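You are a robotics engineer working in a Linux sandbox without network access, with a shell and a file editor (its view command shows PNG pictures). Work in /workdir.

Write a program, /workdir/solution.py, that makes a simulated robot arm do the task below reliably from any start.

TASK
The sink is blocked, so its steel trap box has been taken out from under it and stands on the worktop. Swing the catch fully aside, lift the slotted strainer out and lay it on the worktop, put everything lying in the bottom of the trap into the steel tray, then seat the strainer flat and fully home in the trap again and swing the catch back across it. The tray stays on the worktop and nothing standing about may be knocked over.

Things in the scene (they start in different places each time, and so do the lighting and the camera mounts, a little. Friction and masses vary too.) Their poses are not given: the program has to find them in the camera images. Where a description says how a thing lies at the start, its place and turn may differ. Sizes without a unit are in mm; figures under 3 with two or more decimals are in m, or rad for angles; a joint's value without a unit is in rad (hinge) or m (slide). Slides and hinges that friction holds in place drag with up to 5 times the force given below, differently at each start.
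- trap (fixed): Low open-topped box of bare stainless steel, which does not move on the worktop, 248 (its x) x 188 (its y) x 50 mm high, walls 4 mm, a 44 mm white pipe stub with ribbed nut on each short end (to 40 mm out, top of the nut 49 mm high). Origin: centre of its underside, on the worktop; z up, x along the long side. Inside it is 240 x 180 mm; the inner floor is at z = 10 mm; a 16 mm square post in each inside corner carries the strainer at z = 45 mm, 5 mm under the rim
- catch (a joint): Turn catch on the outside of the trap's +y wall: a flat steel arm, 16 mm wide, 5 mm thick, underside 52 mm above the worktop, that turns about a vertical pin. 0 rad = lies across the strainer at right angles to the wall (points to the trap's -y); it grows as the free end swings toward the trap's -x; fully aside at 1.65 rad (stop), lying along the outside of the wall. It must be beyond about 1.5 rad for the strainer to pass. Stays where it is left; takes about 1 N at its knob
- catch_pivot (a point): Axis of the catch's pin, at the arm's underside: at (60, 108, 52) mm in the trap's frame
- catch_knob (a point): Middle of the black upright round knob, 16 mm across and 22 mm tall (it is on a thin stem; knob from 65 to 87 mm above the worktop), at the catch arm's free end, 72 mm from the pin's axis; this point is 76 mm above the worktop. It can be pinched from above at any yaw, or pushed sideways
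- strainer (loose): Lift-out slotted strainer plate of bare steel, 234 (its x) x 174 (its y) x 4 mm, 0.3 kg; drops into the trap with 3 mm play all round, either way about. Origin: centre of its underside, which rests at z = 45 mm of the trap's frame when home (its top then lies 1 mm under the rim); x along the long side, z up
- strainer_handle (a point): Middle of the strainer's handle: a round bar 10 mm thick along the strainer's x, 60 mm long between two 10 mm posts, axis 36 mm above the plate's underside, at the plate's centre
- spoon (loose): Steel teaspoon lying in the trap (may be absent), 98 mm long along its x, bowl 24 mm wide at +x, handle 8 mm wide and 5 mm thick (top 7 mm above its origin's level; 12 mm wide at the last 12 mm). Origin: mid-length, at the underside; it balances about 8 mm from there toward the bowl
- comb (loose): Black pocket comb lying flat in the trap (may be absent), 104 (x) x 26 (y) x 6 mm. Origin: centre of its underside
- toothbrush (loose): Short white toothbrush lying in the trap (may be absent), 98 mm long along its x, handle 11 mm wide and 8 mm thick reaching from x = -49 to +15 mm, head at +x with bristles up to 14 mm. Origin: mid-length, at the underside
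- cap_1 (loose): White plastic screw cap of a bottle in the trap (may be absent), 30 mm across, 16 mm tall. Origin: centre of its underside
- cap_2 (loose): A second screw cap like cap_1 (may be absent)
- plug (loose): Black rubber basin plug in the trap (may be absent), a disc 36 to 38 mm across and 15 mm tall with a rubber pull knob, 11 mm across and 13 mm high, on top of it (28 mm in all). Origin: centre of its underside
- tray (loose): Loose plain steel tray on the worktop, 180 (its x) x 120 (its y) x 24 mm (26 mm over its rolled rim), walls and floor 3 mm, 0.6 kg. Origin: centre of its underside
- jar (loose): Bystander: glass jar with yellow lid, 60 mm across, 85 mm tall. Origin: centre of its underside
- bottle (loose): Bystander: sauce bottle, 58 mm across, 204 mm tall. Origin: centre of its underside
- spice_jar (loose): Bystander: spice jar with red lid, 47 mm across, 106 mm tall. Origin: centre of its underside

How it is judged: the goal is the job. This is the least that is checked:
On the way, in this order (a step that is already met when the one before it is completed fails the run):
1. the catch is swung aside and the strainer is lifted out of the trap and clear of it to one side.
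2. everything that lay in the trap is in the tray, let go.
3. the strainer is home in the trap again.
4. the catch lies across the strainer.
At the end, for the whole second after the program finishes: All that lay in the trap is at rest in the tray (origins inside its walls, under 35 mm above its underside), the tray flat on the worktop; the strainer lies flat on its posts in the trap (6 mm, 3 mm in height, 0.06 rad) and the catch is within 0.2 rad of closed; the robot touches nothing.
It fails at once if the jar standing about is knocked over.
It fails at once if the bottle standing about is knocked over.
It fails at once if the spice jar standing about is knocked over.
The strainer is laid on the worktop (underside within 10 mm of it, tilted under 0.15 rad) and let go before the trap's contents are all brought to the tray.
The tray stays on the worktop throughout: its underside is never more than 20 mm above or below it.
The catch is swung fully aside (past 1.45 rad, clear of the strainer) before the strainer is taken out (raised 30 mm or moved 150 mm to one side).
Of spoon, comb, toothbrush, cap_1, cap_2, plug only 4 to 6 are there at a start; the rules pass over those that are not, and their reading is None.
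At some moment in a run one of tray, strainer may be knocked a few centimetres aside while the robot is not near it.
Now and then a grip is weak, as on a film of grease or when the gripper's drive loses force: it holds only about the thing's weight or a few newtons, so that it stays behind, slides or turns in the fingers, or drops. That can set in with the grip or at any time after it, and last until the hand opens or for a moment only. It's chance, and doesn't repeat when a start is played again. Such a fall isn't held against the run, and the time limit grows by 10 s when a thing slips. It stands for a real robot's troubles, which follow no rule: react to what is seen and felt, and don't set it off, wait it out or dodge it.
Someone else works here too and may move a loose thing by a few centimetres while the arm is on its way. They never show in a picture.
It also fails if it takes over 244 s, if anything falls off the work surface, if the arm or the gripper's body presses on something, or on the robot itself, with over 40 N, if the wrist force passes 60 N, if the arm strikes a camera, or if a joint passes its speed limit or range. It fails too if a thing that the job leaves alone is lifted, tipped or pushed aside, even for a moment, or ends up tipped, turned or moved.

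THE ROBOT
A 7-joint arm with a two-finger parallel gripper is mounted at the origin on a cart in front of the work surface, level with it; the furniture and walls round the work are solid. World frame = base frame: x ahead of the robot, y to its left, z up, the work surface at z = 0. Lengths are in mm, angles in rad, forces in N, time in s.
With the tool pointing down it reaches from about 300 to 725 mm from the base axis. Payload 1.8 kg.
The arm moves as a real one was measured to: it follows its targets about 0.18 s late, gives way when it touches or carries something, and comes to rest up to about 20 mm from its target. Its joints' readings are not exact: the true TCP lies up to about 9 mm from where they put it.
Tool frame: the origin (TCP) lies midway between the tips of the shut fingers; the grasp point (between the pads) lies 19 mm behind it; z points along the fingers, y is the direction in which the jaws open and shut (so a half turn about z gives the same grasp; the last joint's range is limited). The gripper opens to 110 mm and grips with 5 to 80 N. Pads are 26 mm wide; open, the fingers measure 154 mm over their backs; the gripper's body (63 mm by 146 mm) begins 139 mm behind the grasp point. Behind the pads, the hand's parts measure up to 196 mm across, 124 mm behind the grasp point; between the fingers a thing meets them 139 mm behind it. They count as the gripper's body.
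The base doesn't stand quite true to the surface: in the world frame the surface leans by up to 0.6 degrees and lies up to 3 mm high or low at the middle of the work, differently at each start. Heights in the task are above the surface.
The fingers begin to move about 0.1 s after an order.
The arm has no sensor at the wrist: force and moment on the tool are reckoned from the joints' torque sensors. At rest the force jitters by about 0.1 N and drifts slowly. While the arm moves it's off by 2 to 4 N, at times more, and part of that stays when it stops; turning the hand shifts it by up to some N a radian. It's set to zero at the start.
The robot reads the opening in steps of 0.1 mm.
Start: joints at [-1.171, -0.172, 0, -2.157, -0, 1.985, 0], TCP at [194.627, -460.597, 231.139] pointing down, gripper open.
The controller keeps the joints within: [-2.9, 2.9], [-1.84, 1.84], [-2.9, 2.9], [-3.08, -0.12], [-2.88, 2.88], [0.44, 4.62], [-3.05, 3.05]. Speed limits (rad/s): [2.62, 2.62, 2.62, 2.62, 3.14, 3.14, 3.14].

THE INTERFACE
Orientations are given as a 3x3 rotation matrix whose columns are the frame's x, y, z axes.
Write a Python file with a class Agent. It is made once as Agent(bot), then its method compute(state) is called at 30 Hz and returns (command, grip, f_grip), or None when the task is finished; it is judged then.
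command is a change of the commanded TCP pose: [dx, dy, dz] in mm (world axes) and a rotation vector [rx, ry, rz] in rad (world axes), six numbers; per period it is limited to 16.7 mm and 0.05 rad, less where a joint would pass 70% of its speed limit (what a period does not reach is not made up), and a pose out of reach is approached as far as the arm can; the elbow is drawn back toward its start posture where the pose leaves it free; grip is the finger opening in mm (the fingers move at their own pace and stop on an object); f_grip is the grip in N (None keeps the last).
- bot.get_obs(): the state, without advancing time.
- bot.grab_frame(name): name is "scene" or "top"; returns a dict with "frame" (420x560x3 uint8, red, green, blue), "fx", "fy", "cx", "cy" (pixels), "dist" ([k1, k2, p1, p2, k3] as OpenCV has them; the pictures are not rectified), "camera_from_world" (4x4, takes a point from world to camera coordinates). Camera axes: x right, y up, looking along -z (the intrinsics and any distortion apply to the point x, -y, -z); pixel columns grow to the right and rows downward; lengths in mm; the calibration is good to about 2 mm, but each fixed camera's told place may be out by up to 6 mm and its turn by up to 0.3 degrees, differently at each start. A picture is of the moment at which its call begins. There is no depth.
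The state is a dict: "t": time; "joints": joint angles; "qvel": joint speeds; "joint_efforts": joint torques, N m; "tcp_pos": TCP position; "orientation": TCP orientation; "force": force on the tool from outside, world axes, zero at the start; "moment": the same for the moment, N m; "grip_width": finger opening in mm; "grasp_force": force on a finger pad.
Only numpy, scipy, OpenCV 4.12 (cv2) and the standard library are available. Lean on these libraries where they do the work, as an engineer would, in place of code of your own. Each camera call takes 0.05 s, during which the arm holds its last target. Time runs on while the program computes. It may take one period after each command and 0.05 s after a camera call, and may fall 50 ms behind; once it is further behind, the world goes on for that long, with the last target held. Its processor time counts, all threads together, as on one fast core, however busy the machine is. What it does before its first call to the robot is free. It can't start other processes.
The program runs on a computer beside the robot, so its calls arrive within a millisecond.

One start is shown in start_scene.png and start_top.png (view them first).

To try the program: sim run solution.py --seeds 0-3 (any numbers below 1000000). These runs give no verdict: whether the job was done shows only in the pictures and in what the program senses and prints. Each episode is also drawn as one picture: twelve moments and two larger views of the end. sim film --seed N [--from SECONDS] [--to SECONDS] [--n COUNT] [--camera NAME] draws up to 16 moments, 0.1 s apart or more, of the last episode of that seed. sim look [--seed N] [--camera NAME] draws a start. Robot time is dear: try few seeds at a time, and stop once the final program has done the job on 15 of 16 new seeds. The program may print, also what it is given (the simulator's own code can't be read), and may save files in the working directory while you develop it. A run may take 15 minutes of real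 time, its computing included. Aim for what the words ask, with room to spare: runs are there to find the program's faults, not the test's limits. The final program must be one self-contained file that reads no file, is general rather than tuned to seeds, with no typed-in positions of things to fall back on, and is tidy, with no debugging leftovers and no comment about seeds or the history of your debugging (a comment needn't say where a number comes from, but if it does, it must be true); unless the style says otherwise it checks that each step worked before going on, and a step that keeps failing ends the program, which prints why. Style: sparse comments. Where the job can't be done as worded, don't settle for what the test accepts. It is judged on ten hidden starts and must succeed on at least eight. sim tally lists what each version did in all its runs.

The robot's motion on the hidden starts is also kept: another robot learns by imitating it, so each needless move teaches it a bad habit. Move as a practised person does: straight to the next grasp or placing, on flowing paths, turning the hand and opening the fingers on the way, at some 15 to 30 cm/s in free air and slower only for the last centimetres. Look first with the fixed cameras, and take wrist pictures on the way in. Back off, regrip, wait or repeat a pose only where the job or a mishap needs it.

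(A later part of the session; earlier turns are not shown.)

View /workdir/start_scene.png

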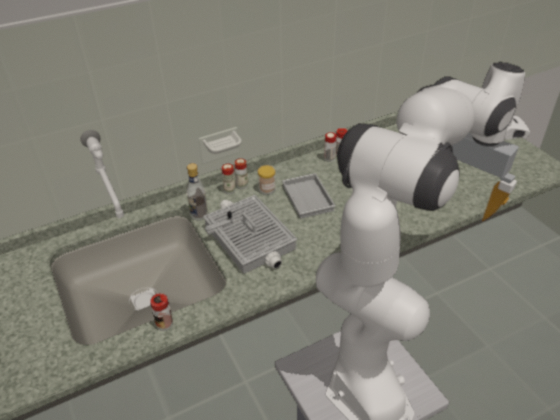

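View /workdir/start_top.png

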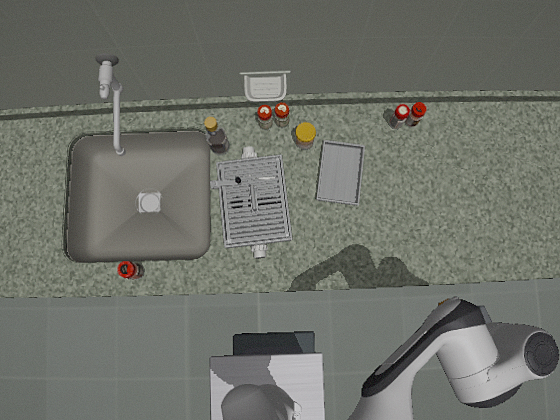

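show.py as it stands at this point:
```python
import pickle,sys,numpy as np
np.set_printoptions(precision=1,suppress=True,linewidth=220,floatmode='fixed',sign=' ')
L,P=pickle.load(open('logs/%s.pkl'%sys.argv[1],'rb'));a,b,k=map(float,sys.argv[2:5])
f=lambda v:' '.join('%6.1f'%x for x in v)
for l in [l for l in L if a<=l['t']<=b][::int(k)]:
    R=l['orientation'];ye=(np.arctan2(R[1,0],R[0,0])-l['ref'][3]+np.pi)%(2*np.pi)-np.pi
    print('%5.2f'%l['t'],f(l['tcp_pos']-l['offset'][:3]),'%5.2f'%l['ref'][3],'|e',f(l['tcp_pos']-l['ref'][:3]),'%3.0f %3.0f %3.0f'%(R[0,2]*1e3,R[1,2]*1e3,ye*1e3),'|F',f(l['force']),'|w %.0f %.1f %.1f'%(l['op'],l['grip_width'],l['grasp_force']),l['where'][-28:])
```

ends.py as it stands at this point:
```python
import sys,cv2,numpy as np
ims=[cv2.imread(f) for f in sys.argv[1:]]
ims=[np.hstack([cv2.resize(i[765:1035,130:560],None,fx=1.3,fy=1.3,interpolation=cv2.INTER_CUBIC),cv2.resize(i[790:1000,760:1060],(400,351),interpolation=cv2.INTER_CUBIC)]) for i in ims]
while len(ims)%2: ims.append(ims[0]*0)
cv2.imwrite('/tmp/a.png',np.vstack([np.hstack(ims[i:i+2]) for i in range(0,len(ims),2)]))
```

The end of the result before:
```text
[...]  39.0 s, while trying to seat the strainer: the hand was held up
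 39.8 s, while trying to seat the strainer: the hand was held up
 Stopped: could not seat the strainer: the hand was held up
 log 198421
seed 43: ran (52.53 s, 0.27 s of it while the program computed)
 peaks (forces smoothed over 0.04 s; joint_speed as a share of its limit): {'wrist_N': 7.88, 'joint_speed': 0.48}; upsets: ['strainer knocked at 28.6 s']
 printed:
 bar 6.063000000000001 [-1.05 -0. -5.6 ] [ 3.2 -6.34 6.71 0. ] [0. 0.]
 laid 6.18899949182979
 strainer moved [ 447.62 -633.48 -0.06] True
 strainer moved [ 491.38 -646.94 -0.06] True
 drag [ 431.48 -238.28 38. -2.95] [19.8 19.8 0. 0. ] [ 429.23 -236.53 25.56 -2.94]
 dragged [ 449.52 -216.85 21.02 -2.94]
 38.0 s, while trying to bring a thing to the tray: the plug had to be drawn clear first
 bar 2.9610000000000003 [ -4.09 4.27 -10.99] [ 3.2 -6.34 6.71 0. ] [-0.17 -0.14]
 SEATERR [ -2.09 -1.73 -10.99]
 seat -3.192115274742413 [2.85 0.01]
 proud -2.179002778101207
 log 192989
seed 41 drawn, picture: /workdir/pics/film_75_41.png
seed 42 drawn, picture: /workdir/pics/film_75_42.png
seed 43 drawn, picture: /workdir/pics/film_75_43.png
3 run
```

```bash
cd /workdir && python3 show.py 198421 33.5 38 4; python3 - <<'E'
import pickle,numpy as np
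np.set_printoptions(precision=2,suppress=True)
L,P=pickle.load(open('/workdir/logs/198421.pkl','rb'))
for l in L[-230::15]: print(round(l['t'],1),l['joints'],l['where'][-40:])
E
python3 ends.py pics/film_75_42.png pics/film_75_43.png
```

View /workdir/pics/film_75_42.png

```text
33.52  693.0 -207.3  116.3 -1.76 |e    4.6   -1.0    1.3 177 -63  -6 |F    2.2   -1.8    0.6 |w 0 26.6 20.0 e/moves_meanwhile/until/tick
33.65  694.0 -245.7  116.2 -1.80 |e    3.8   -2.1    1.2 210 -83  -9 |F    2.3   -2.3    2.2 |w 0 26.6 20.0 e/moves_meanwhile/until/tick
33.78  690.4 -281.1  114.4 -1.83 |e   -1.6   -0.3   -0.6 229 -102 -11 |F    2.6   -2.8    0.5 |w 0 26.6 20.0 e/moves_meanwhile/until/tick
33.92  689.5 -316.7  114.7 -1.86 |e   -4.2    1.5   -0.3 252 -121 -14 |F    2.7   -3.1    0.0 |w 0 26.6 20.0 e/moves_meanwhile/until/tick
34.05  691.5 -354.1  115.0 -1.89 |e   -4.0    1.3   -0.0 282 -146 -17 |F    3.2   -2.3    2.3 |w 0 26.6 20.0 e/moves_meanwhile/until/tick
34.23  693.4 -405.3  113.8 -1.94 |e   -4.6    1.4   -1.2 315 -184 -23 |F    2.3   -2.2    0.4 |w 0 26.6 20.0 _next/place/lower/until/tick
34.37  696.2 -439.1  114.0 -1.97 |e   -3.7    4.9   -1.0 336 -211 -25 |F    2.1   -0.9    1.0 |w 0 26.6 20.0 _next/place/lower/until/tick
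34.50  699.5 -479.3  114.4 -2.01 |e   -2.1    2.0   -0.4 358 -242 -31 |F    2.5   -4.3    2.9 |w 0 26.6 20.0 _next/place/lower/until/tick
34.63  700.1 -519.5  105.4 -2.04 |e   -3.3   -1.0   -1.8 376 -277 -37 |F    2.3   -3.8    2.6 |w 0 26.6 20.0 /fetch_next/place/lower/tick
34.77  701.5 -551.8   83.7 -2.07 |e   -3.6   -0.7   -0.4 390 -307 -45 |F    0.7   -7.2    0.9 |w 0 26.6 20.0 /fetch_next/place/lower/tick
34.90  705.5 -572.9   56.3 -2.09 |e   -0.5   -2.4    1.4 405 -339 -54 |F   -3.3   -3.6   -0.5 |w 0 26.6 20.0 /fetch_next/place/lower/tick
35.03  711.0 -578.0   22.4 -2.09 |e    4.7   -1.8   -5.5 414 -349 -46 |F   -1.9   -4.1   -2.7 |w 0 26.6 20.0 /fetch_next/place/lower/tick
35.22  716.3 -579.9   13.4 -2.09 |e   10.1   -3.5    1.2 418 -350 -42 |F   -1.9   -2.5   -0.5 |w 39 28.3 1.9 ack/grip_strainer/until/tick
35.35  715.9 -579.6   15.3 -2.09 |e    9.6   -3.3    3.0 418 -348 -45 |F   -2.9   -2.4    0.2 |w 39 37.9 1.1 ack/grip_strainer/until/tick
35.48  711.9 -578.0   19.5 -2.09 |e    5.6   -1.6    1.6 404 -339 -43 |F   -0.6   -3.6   -2.9 |w 39 38.6 0.0 ack/grip_strainer/until/tick
35.62  707.8 -575.6   37.8 -2.08 |e    2.6    1.1   -2.8 393 -326 -42 |F   -1.8   -3.4   -1.6 |w 46 38.6 0.0 r/moves_meanwhile/until/tick
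35.80  697.7 -572.2   54.1 -1.99 |e    3.2    8.1   -5.7 409 -275 -46 |F   -0.3   -0.9   -2.2 |w 46 44.6 0.0 r/moves_meanwhile/until/tick
35.93  673.5 -583.8   57.8 -1.85 |e   -5.3    1.7   -2.2 417 -215 -77 |F   -1.6   -5.5   -0.8 |w 46 46.0 0.0 r/moves_meanwhile/until/tick
36.07  648.6 -589.4   63.0 -1.69 |e  -12.0    2.2    3.0 397 -138 -90 |F   -2.3   -7.2    1.4 |w 46 46.0 0.0 r/moves_meanwhile/until/tick
36.20  629.8 -583.3   63.1 -1.53 |e  -12.5   14.4    3.1 337 -40 -58 |F    2.6   -8.9   10.8 |w 46 46.0 0.0 r/moves_meanwhile/until/tick
36.33  612.6 -580.0   56.6 -1.49 |e  -10.7   -0.1   -4.3 278  37  55 |F   -2.5   -5.0   10.2 |w 46 46.0 0.0 _strainer/release/until/tick
36.47  617.5 -594.9   49.3 -1.49 |e   -5.9  -14.9  -11.6 295  17  62 |F   -3.6   -7.9    7.2 |w 46 46.0 0.0 ainer/stand_aside/until/tick
36.60  629.0 -602.0   45.9 -1.49 |e    6.7   -1.6    0.6 305 -39  23 |F   -1.6   -7.7    1.9 |w 46 46.0 0.0 ack/grip_strainer/until/tick
36.73  633.3 -598.3   52.6 -1.49 |e   11.0    2.1    7.2 286 -62  13 |F    1.0   -5.7   10.5 |w 46 46.0 0.0 ack/grip_strainer/until/tick
36.87  626.5 -608.1   48.4 -1.49 |e    4.1   -7.7   -6.5 258 -72  -2 |F   -2.3   -7.3    3.4 |w 46 46.0 0.0 ack/grip_strainer/until/tick
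37.00  632.1 -622.4   59.8 -1.48 |e    1.3   -1.9    3.7 283 -103 -22 |F    0.2   -5.6    3.3 |w 46 46.0 0.0 _strainer/release/until/tick
37.13  626.3 -625.0   72.4 -1.48 |e   -4.5   -4.4   16.4 289 -97  -1 |F   -2.2   -5.3    8.3 |w 46 46.0 0.0 ainer/stand_aside/until/tick
37.27  618.2 -625.3   71.9 -1.48 |e  -12.6   -4.7   15.8 268 -79   5 |F   -1.8   -5.1    8.3 |w 46 46.0 0.0 ainer/stand_aside/until/tick
37.40  621.2 -627.4   71.2 -1.48 |e   -9.6   -6.8   10.4 264 -84   5 |F    0.8   -1.1    4.4 |w 46 46.0 0.0 ainer/stand_aside/until/tick
37.53  622.8 -631.2   83.9 -1.48 |e   -7.9  -10.7    0.7 265 -102  -1 |F    1.1   -0.8    1.2 |w 46 46.0 0.0 ainer/stand_aside/until/tick
37.67  632.5 -636.6  108.2 -1.48 |e    2.3  -18.1   -2.9 289 -132  -6 |F    0.7    0.6    6.9 |w 46 46.0 0.0 ainer/stand_aside/until/tick
37.80  651.4 -655.2  124.1 -1.48 |e   14.8  -14.3   10.3 335 -204 -24 |F    2.3    0.9   11.8 |w 46 46.0 0.0 ack/grip_strainer/until/tick
37.93  643.5 -650.5  106.1 -1.48 |e   -9.9    6.2  -16.8 310 -184 -19 |F    4.0   -0.1    4.7 |w 46 46.0 0.0 _strainer/release/until/tick
32.0 [-0.11  0.61  0.15 -1.65 -0.11  2.25  1.65] empty_trap/persist/fetch_next/pick/close
32.5 [-0.1   0.58  0.14 -1.65 -0.09  2.22  1.64] ch_next/place/moves_meanwhile/until/tick
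33.0 [-0.15  0.45  0.07 -1.63 -0.04  2.13  1.57] ch_next/place/moves_meanwhile/until/tick
33.5 [-0.28  0.43 -0.01 -1.7  -0.01  2.33  1.49] ch_next/place/moves_meanwhile/until/tick
34.0 [-0.41  0.49 -0.05 -1.68  0.03  2.48  1.42] ch_next/place/moves_meanwhile/until/tick
34.6 [-0.56  0.67 -0.07 -1.47  0.08  2.61  1.38] ersist/fetch_next/place/lower/until/tick
35.1 [-0.61  0.97 -0.08 -1.28  0.11  2.82  1.38] trap/persist/fetch_next/place/lower/tick
35.6 [-0.62  0.93 -0.08 -1.26  0.1   2.73  1.37] grip_strainer/moves_meanwhile/until/tick
36.2 [-0.92  0.9   0.17 -1.14  0.12  2.33  0.74] grip_strainer/moves_meanwhile/until/tick
36.7 [-0.91  1.05  0.19 -0.88  0.03  2.17  0.62] t_strainer_back/grip_strainer/until/tick
37.2 [-0.9   1.09  0.16 -0.75  0.02  2.09  0.62] ack/lose_strainer/stand_aside/until/tick
37.7 [-0.84  1.22  0.04 -0.42  0.09  1.94  0.62] ack/lose_strainer/stand_aside/until/tick
38.2 [-0.86  1.25  0.06 -0.35  0.04  1.73  0.62] t_strainer_back/grip_strainer/until/tick
38.7 [-0.87  1.34  0.06 -0.15  0.02  1.57  0.64] ack/lose_strainer/stand_aside/until/tick
39.2 [-0.8   1.3   0.06 -0.13  0.    1.58  0.7 ] t_strainer_back/grip_strainer/until/tick
39.7 [-0.79  1.21  0.06 -0.28 -0.    1.61  0.71] ack/lose_strainer/stand_aside/until/tick
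```

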